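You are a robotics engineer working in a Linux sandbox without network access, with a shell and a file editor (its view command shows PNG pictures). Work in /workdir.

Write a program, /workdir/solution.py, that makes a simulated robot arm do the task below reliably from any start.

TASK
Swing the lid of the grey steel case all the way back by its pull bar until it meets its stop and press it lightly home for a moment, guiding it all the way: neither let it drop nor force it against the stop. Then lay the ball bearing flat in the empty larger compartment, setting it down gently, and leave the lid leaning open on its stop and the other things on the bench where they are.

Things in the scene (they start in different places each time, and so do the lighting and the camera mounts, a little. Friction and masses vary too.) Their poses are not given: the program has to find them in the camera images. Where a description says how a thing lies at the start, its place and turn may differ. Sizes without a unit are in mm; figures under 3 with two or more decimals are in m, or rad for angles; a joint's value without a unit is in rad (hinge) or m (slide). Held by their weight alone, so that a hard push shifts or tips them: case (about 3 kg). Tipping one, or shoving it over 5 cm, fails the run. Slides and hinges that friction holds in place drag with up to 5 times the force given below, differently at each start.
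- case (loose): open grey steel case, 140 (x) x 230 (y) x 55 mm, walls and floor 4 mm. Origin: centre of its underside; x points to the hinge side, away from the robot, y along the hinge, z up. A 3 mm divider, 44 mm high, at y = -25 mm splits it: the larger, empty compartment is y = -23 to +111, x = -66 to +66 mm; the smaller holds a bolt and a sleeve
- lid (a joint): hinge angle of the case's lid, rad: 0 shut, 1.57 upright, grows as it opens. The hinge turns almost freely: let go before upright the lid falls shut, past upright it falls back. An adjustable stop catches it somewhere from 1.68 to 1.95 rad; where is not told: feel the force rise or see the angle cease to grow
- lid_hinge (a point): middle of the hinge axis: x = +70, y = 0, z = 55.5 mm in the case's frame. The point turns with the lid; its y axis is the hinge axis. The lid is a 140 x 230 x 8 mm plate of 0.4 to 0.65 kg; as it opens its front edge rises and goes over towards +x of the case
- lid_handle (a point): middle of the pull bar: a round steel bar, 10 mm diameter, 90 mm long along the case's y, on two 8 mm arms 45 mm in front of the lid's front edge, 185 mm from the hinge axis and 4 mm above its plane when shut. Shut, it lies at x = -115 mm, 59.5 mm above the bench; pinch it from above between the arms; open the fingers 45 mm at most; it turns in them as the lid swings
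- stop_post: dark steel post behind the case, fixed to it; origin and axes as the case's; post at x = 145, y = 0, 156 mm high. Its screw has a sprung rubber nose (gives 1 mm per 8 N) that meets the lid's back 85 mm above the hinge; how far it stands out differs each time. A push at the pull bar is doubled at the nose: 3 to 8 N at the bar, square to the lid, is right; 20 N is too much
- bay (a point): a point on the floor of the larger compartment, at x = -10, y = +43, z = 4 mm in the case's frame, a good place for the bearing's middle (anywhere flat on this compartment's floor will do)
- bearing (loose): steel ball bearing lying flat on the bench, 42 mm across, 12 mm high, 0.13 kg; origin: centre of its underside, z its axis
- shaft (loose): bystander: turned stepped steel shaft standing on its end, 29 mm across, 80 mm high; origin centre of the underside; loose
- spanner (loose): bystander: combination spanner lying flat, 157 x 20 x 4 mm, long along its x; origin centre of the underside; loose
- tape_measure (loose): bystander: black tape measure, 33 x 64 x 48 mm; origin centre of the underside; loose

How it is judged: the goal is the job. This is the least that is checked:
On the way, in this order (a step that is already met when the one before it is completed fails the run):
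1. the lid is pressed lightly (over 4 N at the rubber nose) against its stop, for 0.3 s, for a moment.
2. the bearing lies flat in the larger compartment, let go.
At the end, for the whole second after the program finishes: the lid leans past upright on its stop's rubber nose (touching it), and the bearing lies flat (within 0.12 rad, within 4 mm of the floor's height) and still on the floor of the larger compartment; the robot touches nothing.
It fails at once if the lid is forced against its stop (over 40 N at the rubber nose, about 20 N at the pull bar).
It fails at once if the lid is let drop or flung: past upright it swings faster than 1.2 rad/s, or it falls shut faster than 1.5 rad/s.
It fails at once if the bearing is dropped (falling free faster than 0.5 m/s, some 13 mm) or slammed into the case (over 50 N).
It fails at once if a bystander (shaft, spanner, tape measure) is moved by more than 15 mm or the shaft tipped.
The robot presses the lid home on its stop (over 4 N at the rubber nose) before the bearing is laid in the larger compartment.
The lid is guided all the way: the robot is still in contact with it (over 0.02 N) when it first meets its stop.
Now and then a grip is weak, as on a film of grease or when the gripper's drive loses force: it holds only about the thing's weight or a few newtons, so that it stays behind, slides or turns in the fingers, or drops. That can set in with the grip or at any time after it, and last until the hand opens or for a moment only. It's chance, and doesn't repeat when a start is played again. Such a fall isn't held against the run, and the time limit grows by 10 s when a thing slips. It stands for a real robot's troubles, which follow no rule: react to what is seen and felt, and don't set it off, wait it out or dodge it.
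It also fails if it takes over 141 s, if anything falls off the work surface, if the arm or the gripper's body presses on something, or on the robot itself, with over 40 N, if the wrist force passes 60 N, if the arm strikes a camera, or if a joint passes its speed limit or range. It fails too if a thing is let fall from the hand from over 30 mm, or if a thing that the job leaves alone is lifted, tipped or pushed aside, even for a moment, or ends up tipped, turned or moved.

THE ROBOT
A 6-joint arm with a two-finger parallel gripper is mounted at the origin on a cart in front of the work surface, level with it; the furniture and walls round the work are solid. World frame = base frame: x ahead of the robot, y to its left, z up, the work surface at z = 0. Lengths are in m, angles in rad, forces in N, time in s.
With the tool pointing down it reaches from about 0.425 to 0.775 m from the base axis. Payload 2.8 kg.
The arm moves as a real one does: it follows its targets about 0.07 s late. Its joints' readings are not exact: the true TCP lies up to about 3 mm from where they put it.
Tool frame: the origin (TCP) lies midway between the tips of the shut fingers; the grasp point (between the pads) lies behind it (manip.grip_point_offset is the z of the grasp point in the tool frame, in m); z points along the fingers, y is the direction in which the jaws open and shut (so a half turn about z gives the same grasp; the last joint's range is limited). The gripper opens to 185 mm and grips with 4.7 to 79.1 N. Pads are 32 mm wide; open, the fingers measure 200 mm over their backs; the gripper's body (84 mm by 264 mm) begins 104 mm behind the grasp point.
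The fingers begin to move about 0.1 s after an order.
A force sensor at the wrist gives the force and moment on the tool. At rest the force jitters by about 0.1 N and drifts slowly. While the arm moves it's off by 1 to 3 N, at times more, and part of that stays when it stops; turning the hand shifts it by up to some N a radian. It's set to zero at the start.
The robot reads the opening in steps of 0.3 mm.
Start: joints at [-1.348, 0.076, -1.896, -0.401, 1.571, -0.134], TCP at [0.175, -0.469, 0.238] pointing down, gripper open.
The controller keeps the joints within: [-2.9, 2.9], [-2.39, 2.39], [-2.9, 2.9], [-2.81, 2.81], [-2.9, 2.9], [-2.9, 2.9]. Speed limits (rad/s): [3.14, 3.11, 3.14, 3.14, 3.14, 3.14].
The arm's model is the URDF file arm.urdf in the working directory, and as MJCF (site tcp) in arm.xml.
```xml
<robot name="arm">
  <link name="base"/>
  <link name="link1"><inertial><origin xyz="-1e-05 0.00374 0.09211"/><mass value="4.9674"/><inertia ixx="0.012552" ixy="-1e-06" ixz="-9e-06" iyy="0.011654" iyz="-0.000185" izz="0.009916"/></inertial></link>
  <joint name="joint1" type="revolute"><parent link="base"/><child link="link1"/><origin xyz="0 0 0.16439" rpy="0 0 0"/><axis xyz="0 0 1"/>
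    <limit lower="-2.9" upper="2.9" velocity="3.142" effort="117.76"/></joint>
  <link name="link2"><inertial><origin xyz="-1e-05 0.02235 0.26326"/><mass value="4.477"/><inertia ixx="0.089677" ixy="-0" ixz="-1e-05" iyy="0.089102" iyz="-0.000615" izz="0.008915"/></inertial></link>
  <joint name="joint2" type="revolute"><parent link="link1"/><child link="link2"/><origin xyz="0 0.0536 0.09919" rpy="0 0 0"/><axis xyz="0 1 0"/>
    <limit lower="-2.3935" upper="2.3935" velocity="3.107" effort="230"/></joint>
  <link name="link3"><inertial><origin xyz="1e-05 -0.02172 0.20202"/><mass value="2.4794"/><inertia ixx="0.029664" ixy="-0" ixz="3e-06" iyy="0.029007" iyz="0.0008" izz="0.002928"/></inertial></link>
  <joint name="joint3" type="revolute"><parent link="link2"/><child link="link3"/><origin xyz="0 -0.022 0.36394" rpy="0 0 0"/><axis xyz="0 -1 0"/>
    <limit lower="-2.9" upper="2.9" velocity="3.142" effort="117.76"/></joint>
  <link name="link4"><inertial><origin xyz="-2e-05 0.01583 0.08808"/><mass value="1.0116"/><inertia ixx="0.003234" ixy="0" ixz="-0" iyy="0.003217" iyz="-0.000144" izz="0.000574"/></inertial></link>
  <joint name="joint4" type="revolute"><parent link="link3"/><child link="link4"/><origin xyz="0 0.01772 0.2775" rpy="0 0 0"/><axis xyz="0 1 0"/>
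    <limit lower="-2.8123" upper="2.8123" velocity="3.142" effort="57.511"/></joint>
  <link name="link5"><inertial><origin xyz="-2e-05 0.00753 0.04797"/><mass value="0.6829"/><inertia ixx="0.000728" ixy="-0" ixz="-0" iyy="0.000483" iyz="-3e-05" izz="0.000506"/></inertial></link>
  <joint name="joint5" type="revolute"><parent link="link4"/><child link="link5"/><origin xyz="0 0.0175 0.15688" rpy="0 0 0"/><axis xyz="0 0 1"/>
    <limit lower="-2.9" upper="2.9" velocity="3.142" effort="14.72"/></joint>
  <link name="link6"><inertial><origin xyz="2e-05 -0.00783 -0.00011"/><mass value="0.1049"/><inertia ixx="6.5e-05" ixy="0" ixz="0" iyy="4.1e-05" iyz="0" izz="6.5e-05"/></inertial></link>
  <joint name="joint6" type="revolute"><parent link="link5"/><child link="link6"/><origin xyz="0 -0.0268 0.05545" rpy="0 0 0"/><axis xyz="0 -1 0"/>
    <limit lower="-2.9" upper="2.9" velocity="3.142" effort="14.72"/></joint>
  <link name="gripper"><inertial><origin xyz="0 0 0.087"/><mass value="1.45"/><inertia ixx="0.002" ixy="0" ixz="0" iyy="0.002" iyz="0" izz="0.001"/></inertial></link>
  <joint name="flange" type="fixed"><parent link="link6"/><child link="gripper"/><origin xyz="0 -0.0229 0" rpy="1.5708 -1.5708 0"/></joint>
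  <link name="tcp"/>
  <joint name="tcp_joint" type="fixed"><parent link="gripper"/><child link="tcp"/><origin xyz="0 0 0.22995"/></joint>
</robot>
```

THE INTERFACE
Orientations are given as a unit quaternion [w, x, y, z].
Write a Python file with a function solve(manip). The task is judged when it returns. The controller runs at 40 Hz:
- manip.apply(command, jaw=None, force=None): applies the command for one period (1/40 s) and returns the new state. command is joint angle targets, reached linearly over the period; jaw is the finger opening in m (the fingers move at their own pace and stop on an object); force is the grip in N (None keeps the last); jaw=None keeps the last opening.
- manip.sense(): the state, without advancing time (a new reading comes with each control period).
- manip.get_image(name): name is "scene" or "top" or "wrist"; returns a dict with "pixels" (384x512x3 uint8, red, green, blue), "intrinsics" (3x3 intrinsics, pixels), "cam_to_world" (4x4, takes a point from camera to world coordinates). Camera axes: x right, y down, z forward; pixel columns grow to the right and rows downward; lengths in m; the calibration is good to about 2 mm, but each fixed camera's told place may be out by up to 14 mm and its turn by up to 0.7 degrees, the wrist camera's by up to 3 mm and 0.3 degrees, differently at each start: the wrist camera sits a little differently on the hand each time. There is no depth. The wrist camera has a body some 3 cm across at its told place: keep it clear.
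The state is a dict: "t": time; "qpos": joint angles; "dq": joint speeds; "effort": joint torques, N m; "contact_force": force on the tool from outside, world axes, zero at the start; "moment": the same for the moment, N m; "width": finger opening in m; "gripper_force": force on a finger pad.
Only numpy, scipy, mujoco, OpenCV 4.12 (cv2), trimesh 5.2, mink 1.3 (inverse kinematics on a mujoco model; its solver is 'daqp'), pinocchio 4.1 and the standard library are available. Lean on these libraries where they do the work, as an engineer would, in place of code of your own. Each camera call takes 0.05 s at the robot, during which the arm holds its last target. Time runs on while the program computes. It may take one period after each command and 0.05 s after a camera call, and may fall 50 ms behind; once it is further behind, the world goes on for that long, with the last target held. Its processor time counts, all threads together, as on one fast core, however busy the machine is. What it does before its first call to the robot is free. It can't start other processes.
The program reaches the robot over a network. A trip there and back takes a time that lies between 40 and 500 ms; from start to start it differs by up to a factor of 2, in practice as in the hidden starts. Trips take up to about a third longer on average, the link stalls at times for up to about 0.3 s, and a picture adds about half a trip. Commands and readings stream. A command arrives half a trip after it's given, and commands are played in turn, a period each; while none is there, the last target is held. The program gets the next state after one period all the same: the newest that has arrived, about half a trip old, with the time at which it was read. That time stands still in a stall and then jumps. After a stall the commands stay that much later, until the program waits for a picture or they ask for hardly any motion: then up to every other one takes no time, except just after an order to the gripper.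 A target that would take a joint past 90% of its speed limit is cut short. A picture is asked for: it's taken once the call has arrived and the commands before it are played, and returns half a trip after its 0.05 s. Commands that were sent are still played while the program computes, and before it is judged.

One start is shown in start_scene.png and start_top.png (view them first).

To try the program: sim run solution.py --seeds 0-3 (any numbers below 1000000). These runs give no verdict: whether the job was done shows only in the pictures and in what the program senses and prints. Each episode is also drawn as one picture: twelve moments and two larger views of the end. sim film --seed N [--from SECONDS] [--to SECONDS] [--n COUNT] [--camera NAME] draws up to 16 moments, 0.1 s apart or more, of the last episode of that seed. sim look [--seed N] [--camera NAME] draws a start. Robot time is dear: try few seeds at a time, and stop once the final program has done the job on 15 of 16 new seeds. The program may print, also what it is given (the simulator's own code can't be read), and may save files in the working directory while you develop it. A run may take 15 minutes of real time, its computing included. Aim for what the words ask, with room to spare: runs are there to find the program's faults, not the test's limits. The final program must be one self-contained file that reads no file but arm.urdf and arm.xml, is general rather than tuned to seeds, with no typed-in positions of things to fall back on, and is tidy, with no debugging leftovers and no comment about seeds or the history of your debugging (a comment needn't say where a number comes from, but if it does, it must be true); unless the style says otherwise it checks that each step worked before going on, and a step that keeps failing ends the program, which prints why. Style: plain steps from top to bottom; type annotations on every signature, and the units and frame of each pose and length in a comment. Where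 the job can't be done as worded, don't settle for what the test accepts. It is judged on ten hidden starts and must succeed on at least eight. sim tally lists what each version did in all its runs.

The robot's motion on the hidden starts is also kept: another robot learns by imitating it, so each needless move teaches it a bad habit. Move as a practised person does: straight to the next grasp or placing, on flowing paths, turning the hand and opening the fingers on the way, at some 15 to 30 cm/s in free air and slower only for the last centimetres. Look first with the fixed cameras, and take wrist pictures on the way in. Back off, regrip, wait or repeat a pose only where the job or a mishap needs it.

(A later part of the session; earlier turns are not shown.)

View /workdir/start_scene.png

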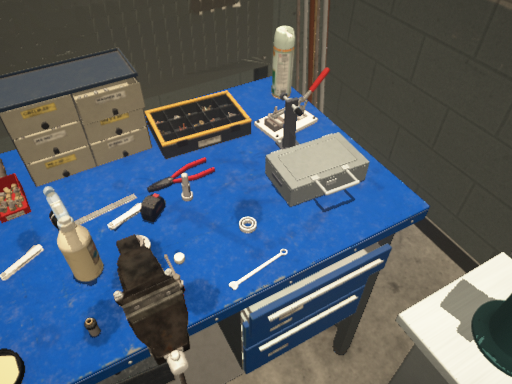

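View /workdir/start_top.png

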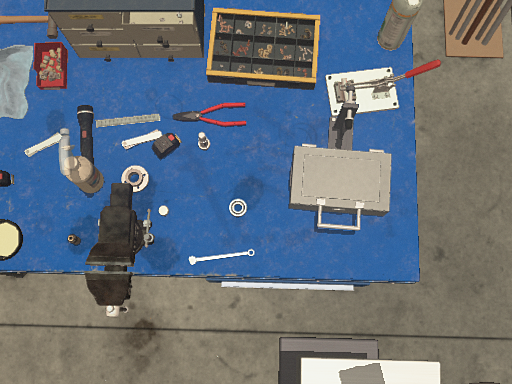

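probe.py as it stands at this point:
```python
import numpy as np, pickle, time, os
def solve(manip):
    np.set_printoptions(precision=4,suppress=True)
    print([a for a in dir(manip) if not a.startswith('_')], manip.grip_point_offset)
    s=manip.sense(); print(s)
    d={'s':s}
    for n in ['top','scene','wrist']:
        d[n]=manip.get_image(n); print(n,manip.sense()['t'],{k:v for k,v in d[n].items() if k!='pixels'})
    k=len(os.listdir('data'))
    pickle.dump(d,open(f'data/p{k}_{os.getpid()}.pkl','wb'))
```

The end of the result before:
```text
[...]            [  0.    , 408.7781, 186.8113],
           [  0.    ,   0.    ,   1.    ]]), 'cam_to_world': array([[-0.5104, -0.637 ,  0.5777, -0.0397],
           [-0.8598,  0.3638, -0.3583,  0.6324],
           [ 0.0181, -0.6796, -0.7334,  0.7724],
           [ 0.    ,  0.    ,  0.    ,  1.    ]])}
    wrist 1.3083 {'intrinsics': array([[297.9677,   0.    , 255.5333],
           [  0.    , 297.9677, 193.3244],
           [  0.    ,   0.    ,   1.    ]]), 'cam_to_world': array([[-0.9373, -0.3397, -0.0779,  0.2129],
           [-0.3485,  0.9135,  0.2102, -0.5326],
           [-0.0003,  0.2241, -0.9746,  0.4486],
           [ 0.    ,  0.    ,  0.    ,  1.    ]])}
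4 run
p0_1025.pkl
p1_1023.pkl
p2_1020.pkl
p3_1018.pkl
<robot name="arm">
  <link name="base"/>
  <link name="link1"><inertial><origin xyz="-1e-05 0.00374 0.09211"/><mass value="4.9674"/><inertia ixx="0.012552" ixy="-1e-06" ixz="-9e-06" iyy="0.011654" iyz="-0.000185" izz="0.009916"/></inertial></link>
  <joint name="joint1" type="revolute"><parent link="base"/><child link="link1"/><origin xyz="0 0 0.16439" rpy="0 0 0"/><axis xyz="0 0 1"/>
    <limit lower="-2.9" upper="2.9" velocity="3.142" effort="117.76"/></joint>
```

```bash
cd /workdir; cat > rect.py <<'E'
import numpy as np,cv2,pickle,glob,mujoco
np.set_printoptions(precision=4,suppress=True)
def rect(im,z,x0=.3,x1=1.0,y0=-.35,y1=.45,res=.001):
    X,Y=np.meshgrid(np.arange(x1,x0,-res),np.arange(y1,y0,-res),indexing='ij')
    P=np.stack([X,Y,X*0+z],-1);T=im['cam_to_world'];c=(P-T[:3,3])@T[:3,:3];u=c@im['intrinsics'].T;u=(u[...,:2]/u[...,2:]).astype('f4')
    o=cv2.remap(im['pixels'],u[...,0],u[...,1],cv2.INTER_CUBIC)[...,::-1].copy()
    for x in np.arange(.3,1.0,.1): cv2.putText(o,'%.1f'%x,(0,int((x1-x)/res)),0,.4,(0,255,255)); cv2.line(o,(0,int((x1-x)/res)),(30,int((x1-x)/res)),(0,255,255))
    for y in np.arange(-.3,.45,.1): cv2.putText(o,'|%.1f'%y,(int((y1-y)/res),12),0,.4,(0,255,255))
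    return o
if __name__=='__main__':
    D=[pickle.load(open(f,'rb')) for f in sorted(glob.glob('data/p*'))]
    cv2.imwrite('m.png',np.vstack([np.hstack([rect(d['top'],0) for d in D[:2]]),np.hstack([rect(d['top'],0) for d in D[2:]])]))
    m=mujoco.MjModel.from_xml_path('arm.xml');d=mujoco.MjData(m);d.qpos[:]=D[0]['s']['qpos'];mujoco.mj_forward(m,d)
    T=np.eye(4);T[:3,:3]=d.site_xmat[0].reshape(3,3);T[:3,3]=d.site_xpos[0];print(T);print(np.linalg.inv(T)@D[0]['wrist']['cam_to_world'])
E
python rect.py
```

View /workdir/m.png

```text
[[ 0.3493 -0.937  -0.0004  0.1746]
 [-0.937  -0.3493  0.0019 -0.468 ]
 [-0.0019 -0.0003 -1.      0.2377]
 [ 0.      0.      0.      1.    ]]
[[-0.0009 -0.975  -0.2223  0.0735]
 [ 1.     -0.0008 -0.0002 -0.0134]
 [-0.     -0.2223  0.975  -0.211 ]
 [ 0.      0.      0.      1.    ]]
```

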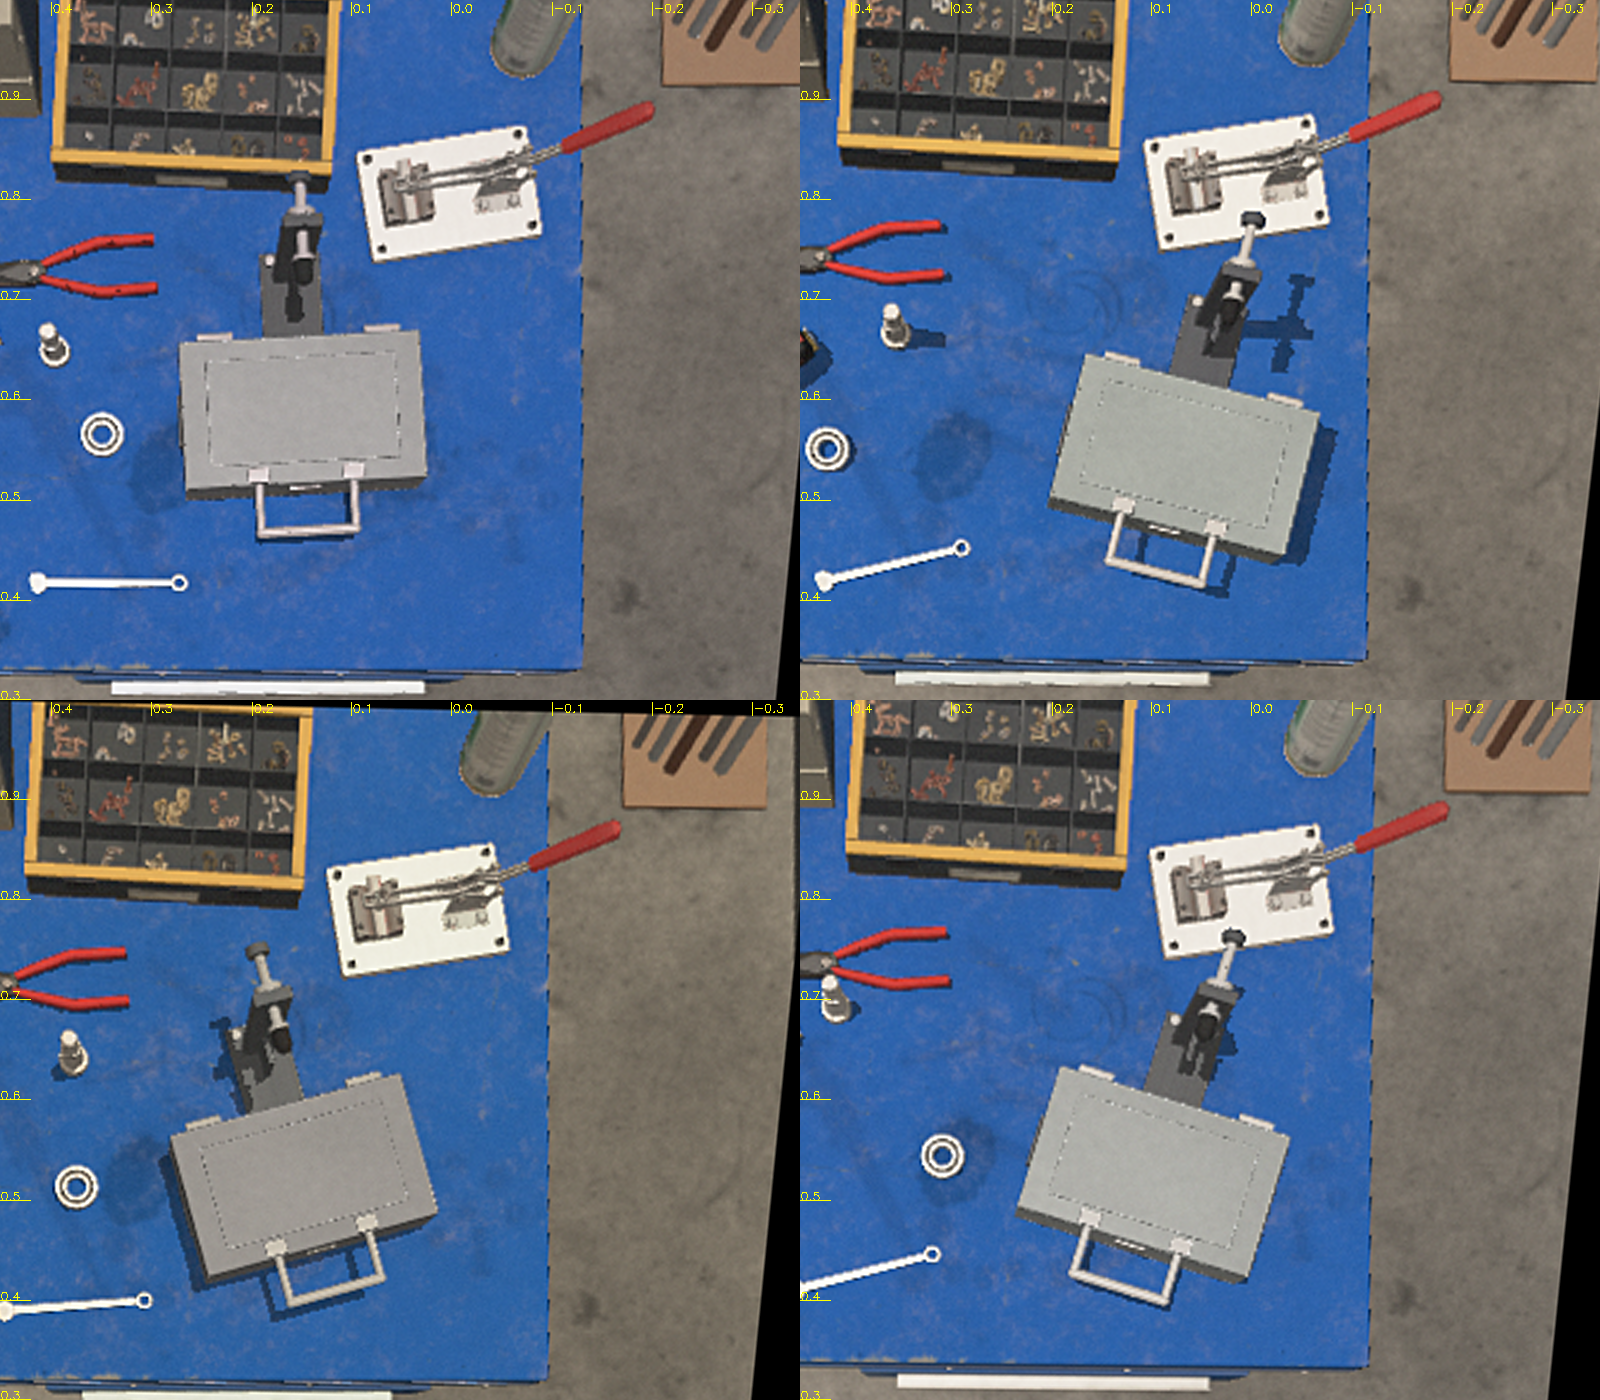

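```bash
cd /workdir; cat > core.py <<'E'
import numpy as np, cv2, mujoco, mink, pickle, os
from scipy.interpolate import BSpline
from scipy.ndimage import uniform_filter1d
DT=1/40
def rot(a): return np.array([[np.cos(a),-np.sin(a),0],[np.sin(a),np.cos(a),0],[0,0,1]])
def project(im,P):
    T=im['cam_to_world'];u=((P-T[:3,3])@T[:3,:3])@im['intrinsics'].T
    return u[...,:2]/u[...,2:]
def plan_view(im,z,c,half,res,yaw=0):
    g=np.arange(-half,half+res/2,res);X,Y=np.meshgrid(g,g,indexing='ij')
    P=np.stack([X,Y,X*0],-1)@rot(yaw).T+[c[0],c[1],z]
    u=project(im,P).astype('f4')
    return cv2.remap(im['pixels'],u[...,0],u[...,1],cv2.INTER_LINEAR).astype('f4'),P
def offb(v):
    b=(v[...,2]-v[...,0])/(v[...,2]+v[...,0]+10)
    return np.clip((0.35-b)/0.2,0,1).astype('f4')
def find_case(im):
    res=.004;v,P=plan_view(im,.0635,(.6,.15),.45,res);m=offb(v)
    g=np.arange(-40,41)*res;X,Y=np.meshgrid(g,g,indexing='ij');best=(-9,)
    for a in np.arange(-.8,.81,.04):
        x=X*np.cos(a)+Y*np.sin(a);y=-X*np.sin(a)+Y*np.cos(a)
        ins=(abs(x)<.07)&(abs(y)<.115);out=(abs(x)<.095)&(abs(y)<.14)&~ins&(abs(y)>.05)
        k=(ins/ins.sum()-out/out.sum()).astype('f4')
        s=cv2.filter2D(m,-1,k);i=np.unravel_index(s.argmax(),s.shape)
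        if s[i]>best[0]:best=(s[i],P[i][:2],a)
    return best
def find_bearing(im):
    res=.002;v,P=plan_view(im,.012,(.55,.25),.3,res);m=offb(v)
    g=np.arange(-16,17)*res;r=np.hypot(*np.meshgrid(g,g))
    a=(r>.011)&(r<.02);b=r<.006;c=(r>.024)&(r<.031)
    s=cv2.filter2D(m,-1,(a/a.sum()-.4*b/b.sum()-c/c.sum()).astype('f4'));i=np.unravel_index(s.argmax(),s.shape)
    return s[i],P[i][:2]
class Arm:
    def __init__(s,manip):
        s.m=mujoco.MjModel.from_xml_path('arm.xml');s.c=mink.Configuration(s.m);s.t=mink.FrameTask('tcp','site',1.,1.)
        s.manip=manip;s.state=manip.sense();s.c.update(s.state['qpos']);T=s.c.get_transform_frame_to_world('tcp','site').as_matrix()
        s.pose=np.r_[T[:3,3],np.arctan2(T[1,0],T[0,0])];s.log=[]
    def step(s,p,jaw=None,force=None):
        R=rot(p[3])@np.diag([1.,-1,-1]);s.t.set_target(mink.SE3.from_rotation_and_translation(mink.SO3.from_matrix(R),p[:3]))
        for _ in range(2): s.c.integrate_inplace(mink.solve_ik(s.c,[s.t],1.,'daqp',1e-6),1.)
        s.pose=np.array(p);s.state=s.manip.apply(s.c.q,jaw,force);s.log.append((s.pose,s.state))
    def go(s,pts,v=.28,jaw=None):
        pts=np.vstack([s.pose,pts]);k=min(3,len(pts)-1);n=len(pts)
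        c=BSpline(np.r_[[0]*k,np.linspace(0,1,n-k+1),[1]*k],pts,k)(np.linspace(0,1,200))
        L=np.r_[0,np.cumsum(np.linalg.norm(np.diff(c,axis=0)*[1,1,1,.12],axis=1))]
        N=int((L[-1]/v)/DT)+1;u=np.r_[np.zeros(20),np.linspace(0,L[-1],N+1),np.full(20,L[-1])]
        u=uniform_filter1d(uniform_filter1d(u,15),7)[10:-9]
        for x in u: s.step(np.array([np.interp(x,L,c[:,j]) for j in range(4)]),jaw)
E
cat > t.py <<'E'
from core import *
import glob,time
for f in sorted(glob.glob('data/p*')):
    d=pickle.load(open(f,'rb'));t=time.time();print(find_case(d['top']),find_bearing(d['top']),time.time()-t)
E
python t.py
cat core.py > probe.py; cat >> probe.py <<'E'
def solve(manip):
    a=Arm(manip);d={}
    d['top']=manip.get_image('top');_,c,y=find_case(d['top']);_,b=find_bearing(d['top']);d['c']=(c,y,b)
    W=lambda x,yy,z,t=np.pi/2: np.r_[np.r_[c,0]+rot(y)@[x,yy,z],y+t]
    a.go([[.45,-.33,.24,0],W(-.09,-.1,.2),W(-.09,0,.2)],jaw=.04)
    d['w1']=manip.get_image('wrist')
    a.go([W(-.115,0,.12)]);d['w2']=manip.get_image('wrist')
    a.go([W(-.115,0,.2),[*b,.2,y+np.pi/2],[*b,.11,y+np.pi/2]],jaw=.07);d['w3']=manip.get_image('wrist')
    d['log']=a.log
    pickle.dump(d,open(f'data/w{os.getpid()}.pkl','wb'))
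E
sim run probe.py --seeds 0-1
```

```text
(np.float32(0.8457599), array([0.57 , 0.152]), np.float64(0.0400000000000007)) (np.float32(0.9992478), array([0.564, 0.348])) 0.2954585552215576
(np.float32(0.82969046), array([0.526, 0.076]), np.float64(-0.2799999999999996)) (np.float32(0.9981248), array([0.548, 0.422])) 0.27365946769714355
(np.float32(0.8760241), array([0.51 , 0.156]), np.float64(0.2800000000000009)) (np.float32(0.99817914), array([0.51 , 0.374])) 0.26802754402160645
(np.float32(0.850783), array([0.51 , 0.108]), np.float64(-0.2799999999999996)) (np.float32(1.0), array([0.542, 0.308])) 0.25873374938964844
seed 0: ran (8.77 s)
  peaks (forces smoothed over 0.04 s; joint_speed as a share of its limit): {'wrist_N': 1.98, 'joint_speed': 0.3}
seed 1: ran (9.54 s)
  peaks (forces smoothed over 0.04 s; joint_speed as a share of its limit): {'wrist_N': 1.97, 'joint_speed': 0.3}
seed 0 drawn, picture: /workdir/pics/film_6_0.png
seed 1 drawn, picture: /workdir/pics/film_6_1.png
2 run
```

```bash
cd /workdir; python -c "
import cv2,numpy as np,glob,pickle
D=[pickle.load(open(f,'rb')) for f in sorted(glob.glob('data/w*'))]
cv2.imwrite('m.png',cv2.resize(np.vstack([np.hstack([d[k]['pixels'][...,::-1] for k in ['w1','w2','w3']]) for d in D]),None,fx=1.3,fy=1.3,interpolation=cv2.INTER_CUBIC))"
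```

View /workdir/m.png

View /workdir/pics/film_6_0.png

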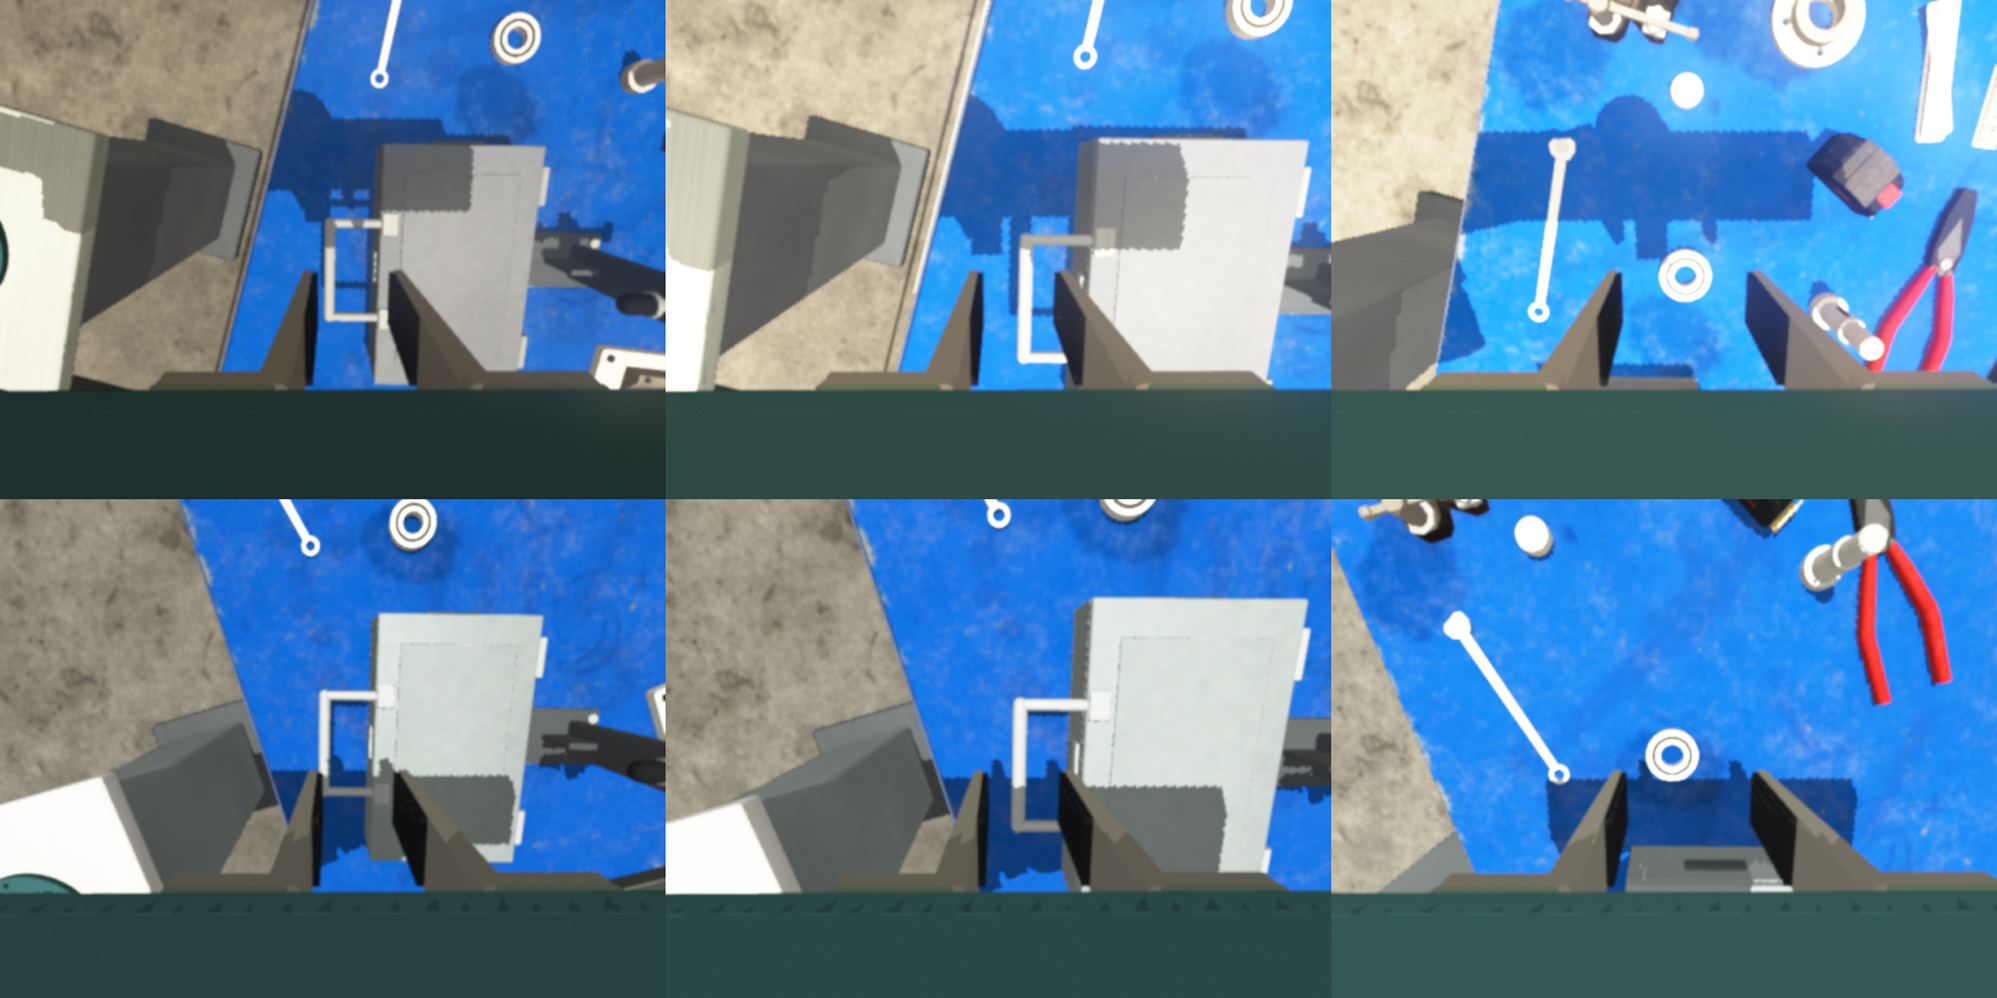

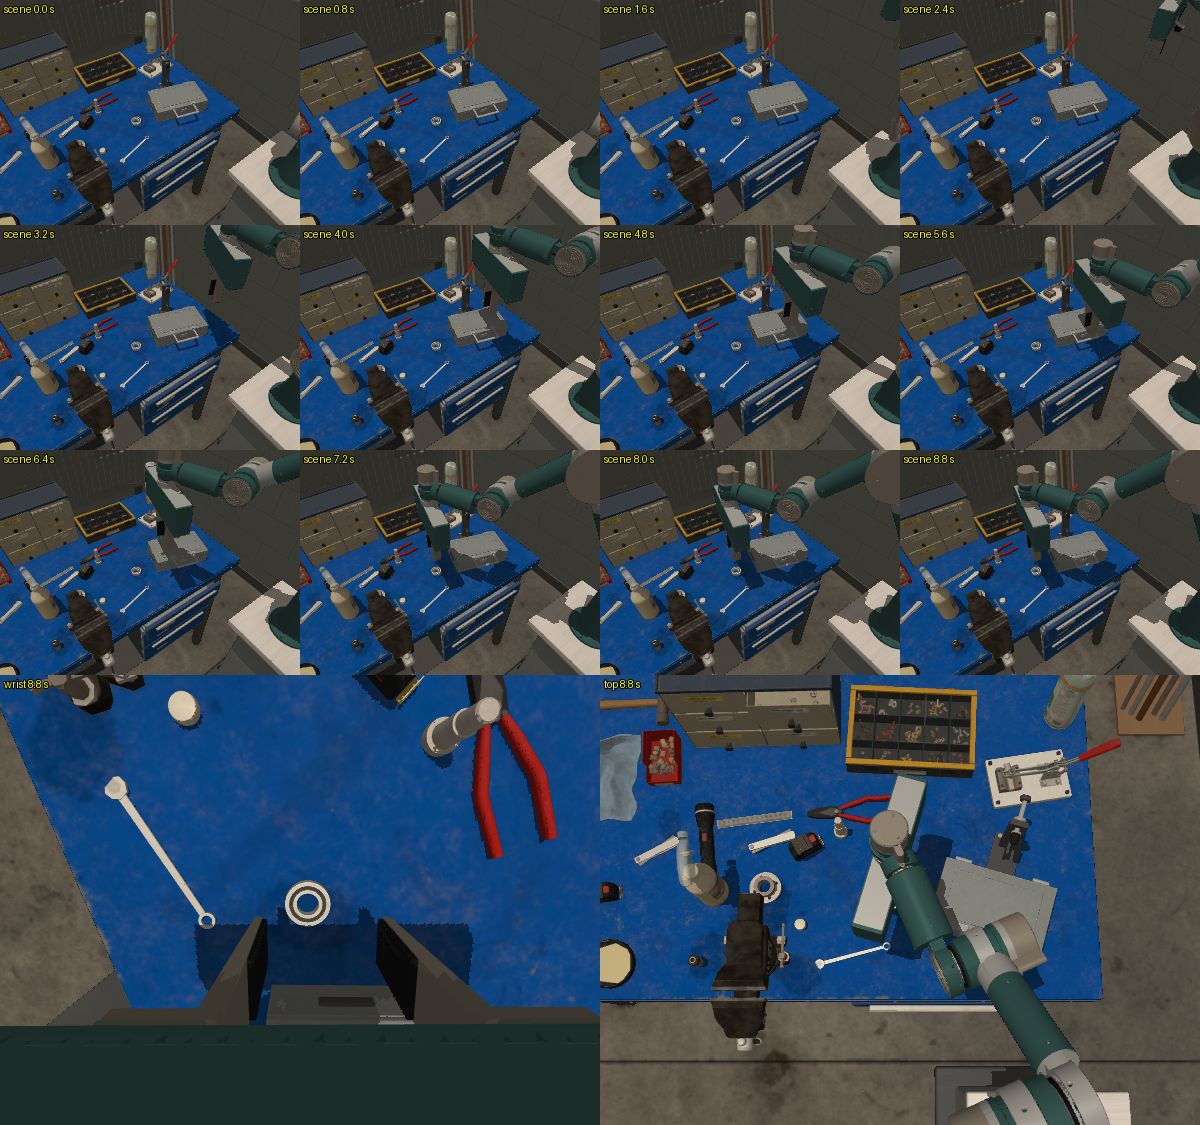

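```bash
cd /workdir; cat > t.py <<'E'
from core import *
import glob
np.set_printoptions(precision=4,suppress=True,linewidth=200)
D=[pickle.load(open(f,'rb')) for f in sorted(glob.glob('data/w*'))]
rows=[]
for d in D:
    c,y,b=d['c'];r=[]
    for k in ['w1','w2']:
        v,P=plan_view(d[k],.0615,c,.175,.0005,y);r.append(v[::-1,::-1,::-1].astype('u1'))
    r.append(cv2.resize(d['w2']['pixels'][170:330,170:330,::-1],(701,701),interpolation=cv2.INTER_CUBIC))
    rows.append(np.hstack(r))
    for p,s in d['log'][::8]: print(round(s['t'],3),p,s['contact_force'],s['width'])
cv2.imwrite('m.png',np.vstack(rows))
E
python t.py
```

View /workdir/m.png

```text
0.383 [ 0.1746 -0.468   0.2377 -1.214 ] [-0.1287 -0.0491 -0.3225] 0.184667
0.6 [ 0.1809 -0.4648  0.2378 -1.1856] [-0.0422  0.0541  0.1032] 0.184667
0.792 [ 0.2084 -0.4491  0.2378 -1.0547] [-0.0557  0.1782  0.0515] 0.184667
1.008 [ 0.2479 -0.4214  0.2372 -0.841 ] [-1.5108 -1.0823  0.8101] 0.15799
1.208 [ 0.2841 -0.389   0.236  -0.6105] [-0.3309  0.0976 -1.5082] 0.12069400000000001
1.408 [ 0.3161 -0.3531  0.2342 -0.3719] [ 1.7693  0.7596 -0.2407] 0.083139
1.608 [ 0.3438 -0.3144  0.2318 -0.1284] [-0.7449  3.8979 -1.7105] 0.046102000000000004
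1.808 [ 0.3674 -0.2732  0.229   0.1171] [-0.1212  2.453   1.5784] 0.040145
2.0 [ 0.3872 -0.2301  0.2258  0.3622] [ 0.6845  1.7972 -0.8825] 0.039886
2.208 [ 0.4033 -0.1852  0.2223  0.6048] [ 2.0211  4.0057 -1.0021] 0.039886
2.4 [ 0.4161 -0.139   0.2186  0.843 ] [1.1204 0.8078 1.9009] 0.039886
2.608 [ 0.4256 -0.0916  0.2147  1.0745] [-0.0675  2.7592  2.0753] 0.039886
2.808 [ 0.4318 -0.0429  0.2108  1.2967] [-0.6434  2.0998  1.6103] 0.039886
3.0 [0.4348 0.0068 0.2069 1.5054] [-1.8527  2.0035 -0.3876] 0.039886
3.2 [0.4341 0.058  0.2033 1.6919] [ 1.1245  2.5921 -2.2069] 0.039886
3.408 [0.4291 0.1055 0.2006 1.8212] [0.2083 2.0571 0.4275] 0.039886
3.608 [0.4241 0.1289 0.2    1.8504] [-0.9029  2.6257 -2.2011] 0.039886
4.392 [0.4235 0.1311 0.1999 1.8508] [-1.894   2.6759 -0.0441] 0.039886
4.583 [0.4204 0.1302 0.1898 1.8508] [-1.8051  2.6151 -0.1789] 0.039886
4.792 [0.41   0.1272 0.1549 1.8508] [-2.2646  2.5503 -0.4999] 0.039886
4.992 [0.4011 0.1247 0.1253 1.8508] [-1.6793  2.1983  2.2932] 0.039886
5.167 [0.3995 0.1242 0.12   1.8508] [-1.7563  2.004   1.2332] 0.039886
5.958 [0.3997 0.1246 0.1256 1.8508] [-1.9241  2.6268  0.0404] 0.039886
6.15 [0.4066 0.1402 0.1513 1.8508] [-1.8258  2.6855  0.1161] 0.039886
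6.358 [0.4263 0.1849 0.172  1.8508] [-2.9046  2.8885 -2.1289] 0.061901000000000005
6.558 [0.4487 0.2355 0.1787 1.8508] [-2.787   2.043   0.3531] 0.06993
6.758 [0.4712 0.2864 0.1754 1.8508] [-1.1852  1.9817  1.8625] 0.06993
6.958 [0.4929 0.3355 0.1605 1.8508] [-4.1086  3.6421  0.6639] 0.06993
7.158 [0.5078 0.3689 0.1309 1.8508] [-2.7853  5.0887  0.596 ] 0.06993
7.35 [0.51   0.374  0.1113 1.8508] [-3.4278  2.0794  1.7972] 0.06993
0.333 [ 0.1745 -0.468   0.2377 -1.214 ] [-0.0256  0.0883 -0.0652] 0.184667
0.525 [ 0.1809 -0.4648  0.2378 -1.1857] [-0.0642 -0.0695 -0.2498] 0.184667
0.733 [ 0.2083 -0.449   0.2378 -1.0568] [-0.8708 -0.3366 -0.0808] 0.176897
0.917 [ 0.2475 -0.4204  0.2372 -0.8501] [-1.6531 -1.2975 -1.4574] 0.144263
1.133 [ 0.283  -0.3864  0.2359 -0.6319] [-0.0765  0.5741 -0.3627] 0.103341
1.333 [ 0.3135 -0.3481  0.2339 -0.411 ] [-1.2158  1.4289 -0.6438] 0.065786
1.533 [ 0.3391 -0.3062  0.2313 -0.191 ] [-2.4415  0.6696 -0.802 ] 0.040922
1.733 [ 0.3598 -0.2616  0.2282  0.0251] [-0.4558  0.588   0.0014] 0.039886
1.925 [ 0.3763 -0.2147  0.2247  0.2348] [-0.492  -0.3496  0.0726] 0.039886
2.133 [ 0.3889 -0.1663  0.2209  0.4365] [-3.246  -1.0999  0.903 ] 0.039886
2.325 [ 0.3983 -0.1165  0.2169  0.6285] [-2.334  -0.053   0.8921] 0.039886
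2.525 [ 0.4049 -0.0657  0.2127  0.8093] [-4.4215 -2.7284 -0.1862] 0.039886
2.733 [ 0.4095 -0.0141  0.2086  0.9766] [-1.4186 -1.4106 -2.2049] 0.039886
2.933 [0.4129 0.0385 0.2047 1.1258] [-2.374  -2.1097 -0.0186] 0.039886
3.133 [0.4167 0.0908 0.2014 1.2436] [-2.7255 -3.3064  0.1144] 0.039886
3.333 [0.4216 0.1252 0.2001 1.2884] [-1.8931 -4.6718 -1.4772] 0.039886
3.525 [0.4235 0.1329 0.2    1.2908] [-1.3776 -2.7724 -1.1092] 0.039886
4.183 [0.4224 0.1332 0.1964 1.2908] [-2.2408 -3.8994 -0.1397] 0.039886
4.383 [0.4145 0.1355 0.17   1.2908] [-2.8643 -3.5533 -0.3513] 0.039886
4.583 [0.4035 0.1386 0.1333 1.2908] [-1.5756 -4.0394  0.4185] 0.039886
4.783 [0.3996 0.1398 0.1203 1.2908] [-2.4809 -4.5703  0.1022] 0.039886
5.442 [0.3995 0.1398 0.1213 1.2908] [-2.342  -3.7718  0.1891] 0.039886
5.642 [0.403  0.144  0.1405 1.2908] [-2.2781 -3.7738 -0.0447] 0.039886
5.833 [0.4269 0.1721 0.1682 1.2908] [-2.4046 -4.3834 -2.0308] 0.061901000000000005
6.033 [0.4615 0.213  0.1786 1.2908] [-3.04   -5.0471  0.1523] 0.06993
6.242 [0.4967 0.2545 0.1739 1.2908] [-3.5727 -4.5457  1.7807] 0.06993
6.433 [0.5283 0.2919 0.1519 1.2908] [-3.3859 -3.9574 -0.4337] 0.06993
6.642 [0.5413 0.3072 0.1204 1.2908] [-1.5618 -4.1413  0.8912] 0.06993
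6.842 [0.542  0.308  0.1101 1.2908] [-0.172  -3.2549  1.4097] 0.06993
```

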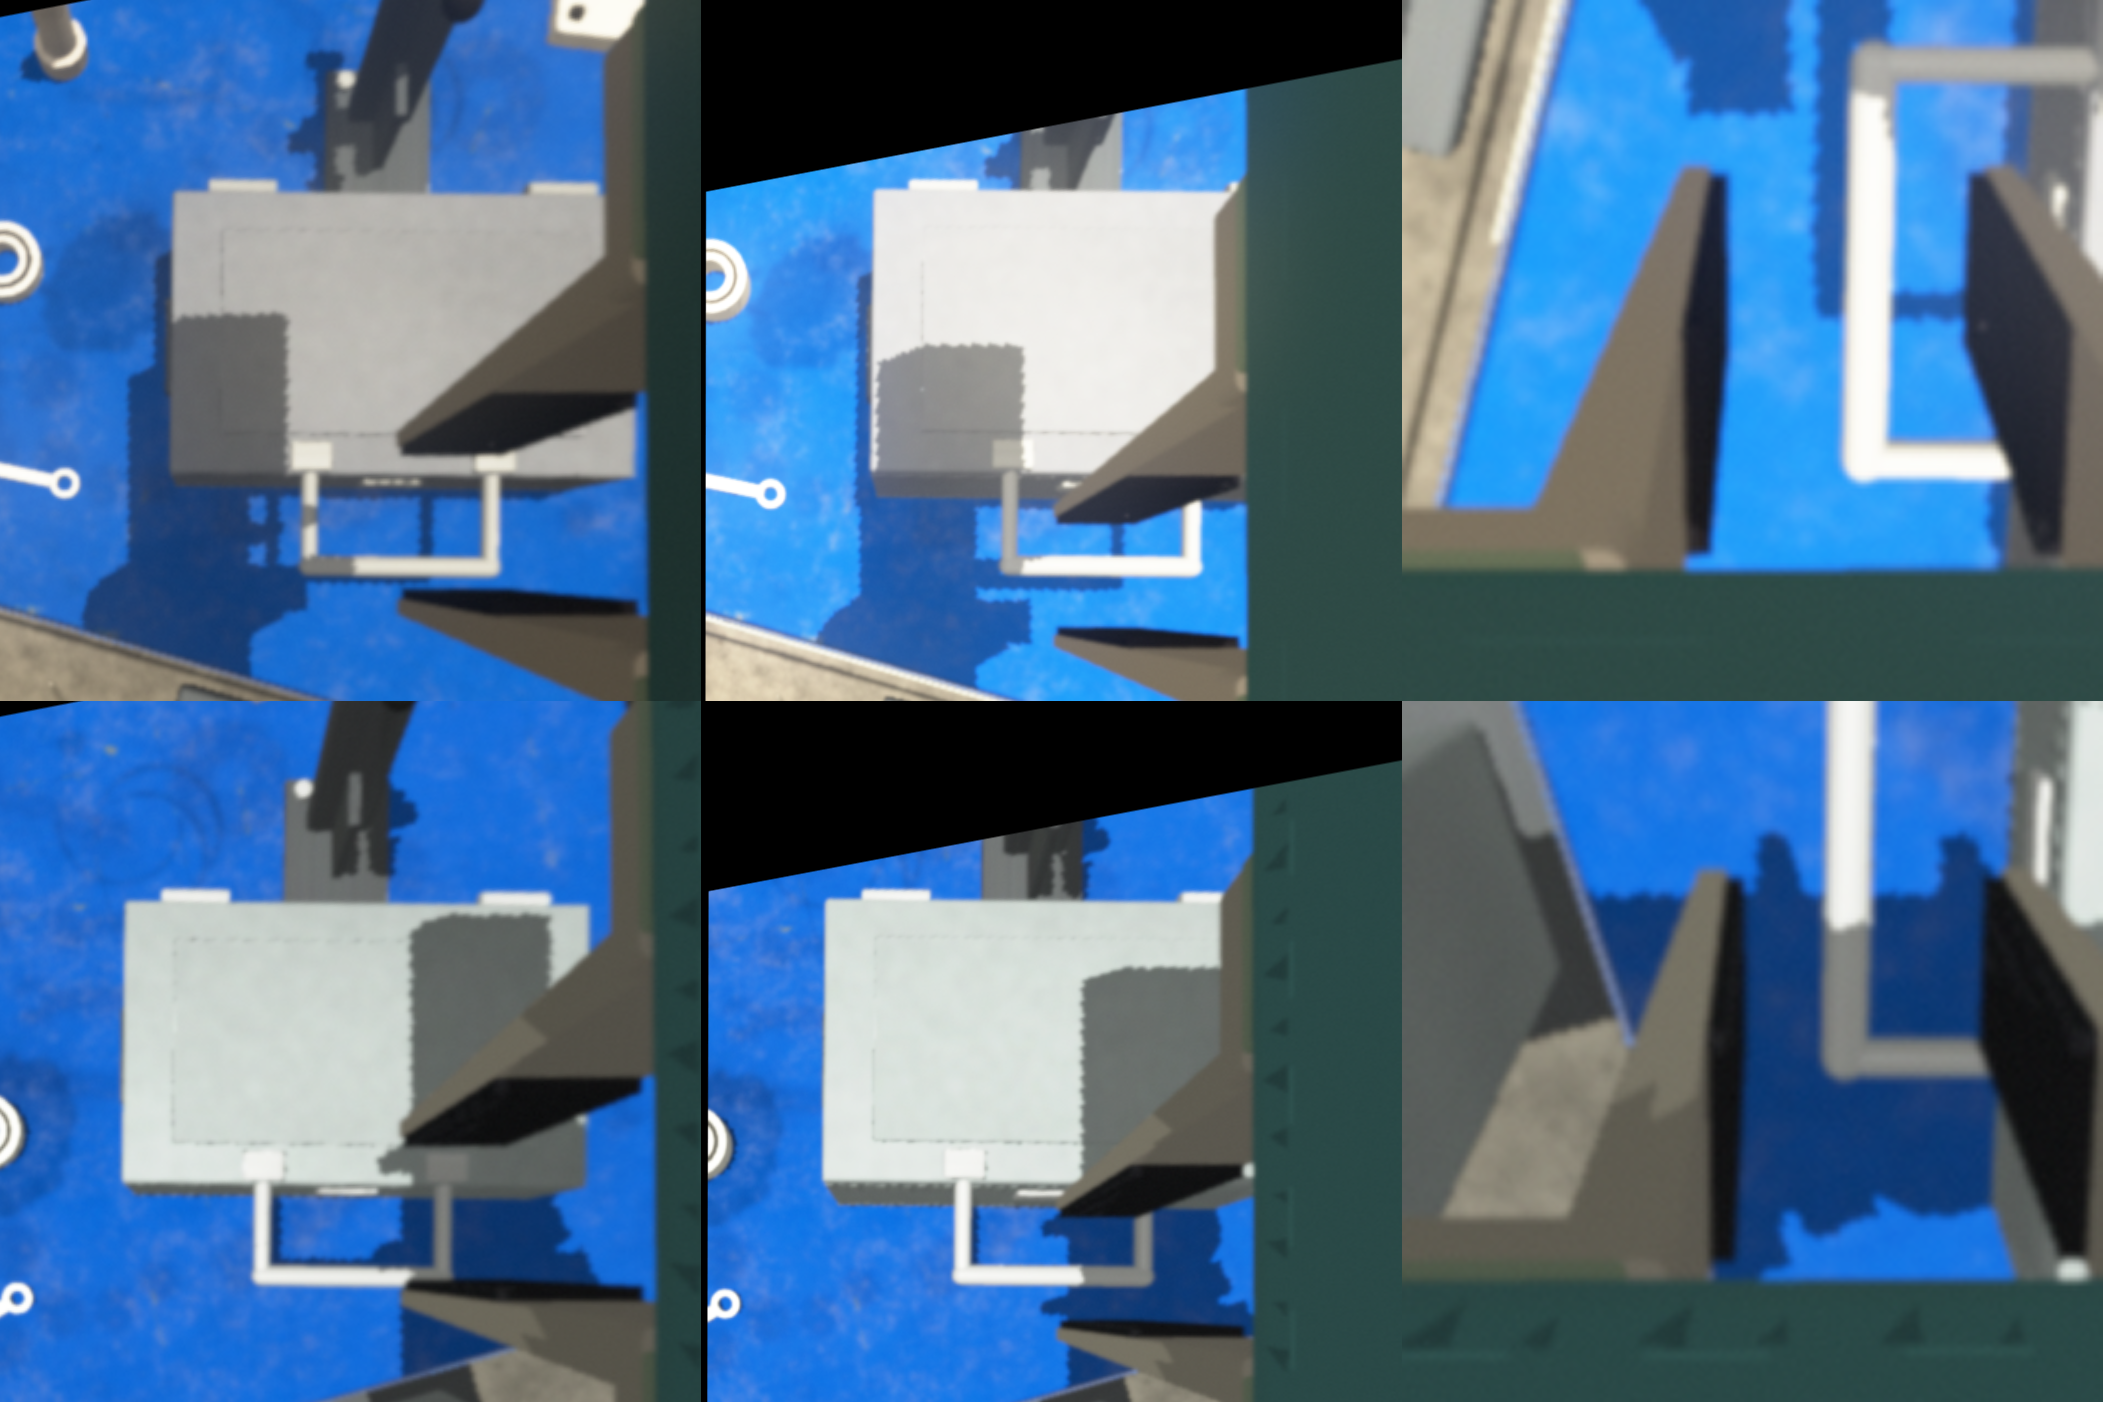

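```bash
cd /workdir; rm pics/look*; for s in $(seq 10 33); do sim look --seed $s --camera top >/dev/null; done; python -c "
import cv2,numpy as np,glob
F=sorted(glob.glob('pics/look*'),key=lambda f:int(f.split('_')[1][:-4]))
I=[cv2.imread(f)[70:300,110:440] for f in F]
cv2.imwrite('m.png',np.vstack([np.hstack(I[i:i+6]) for i in range(0,24,6)]))"
```

View /workdir/m.png

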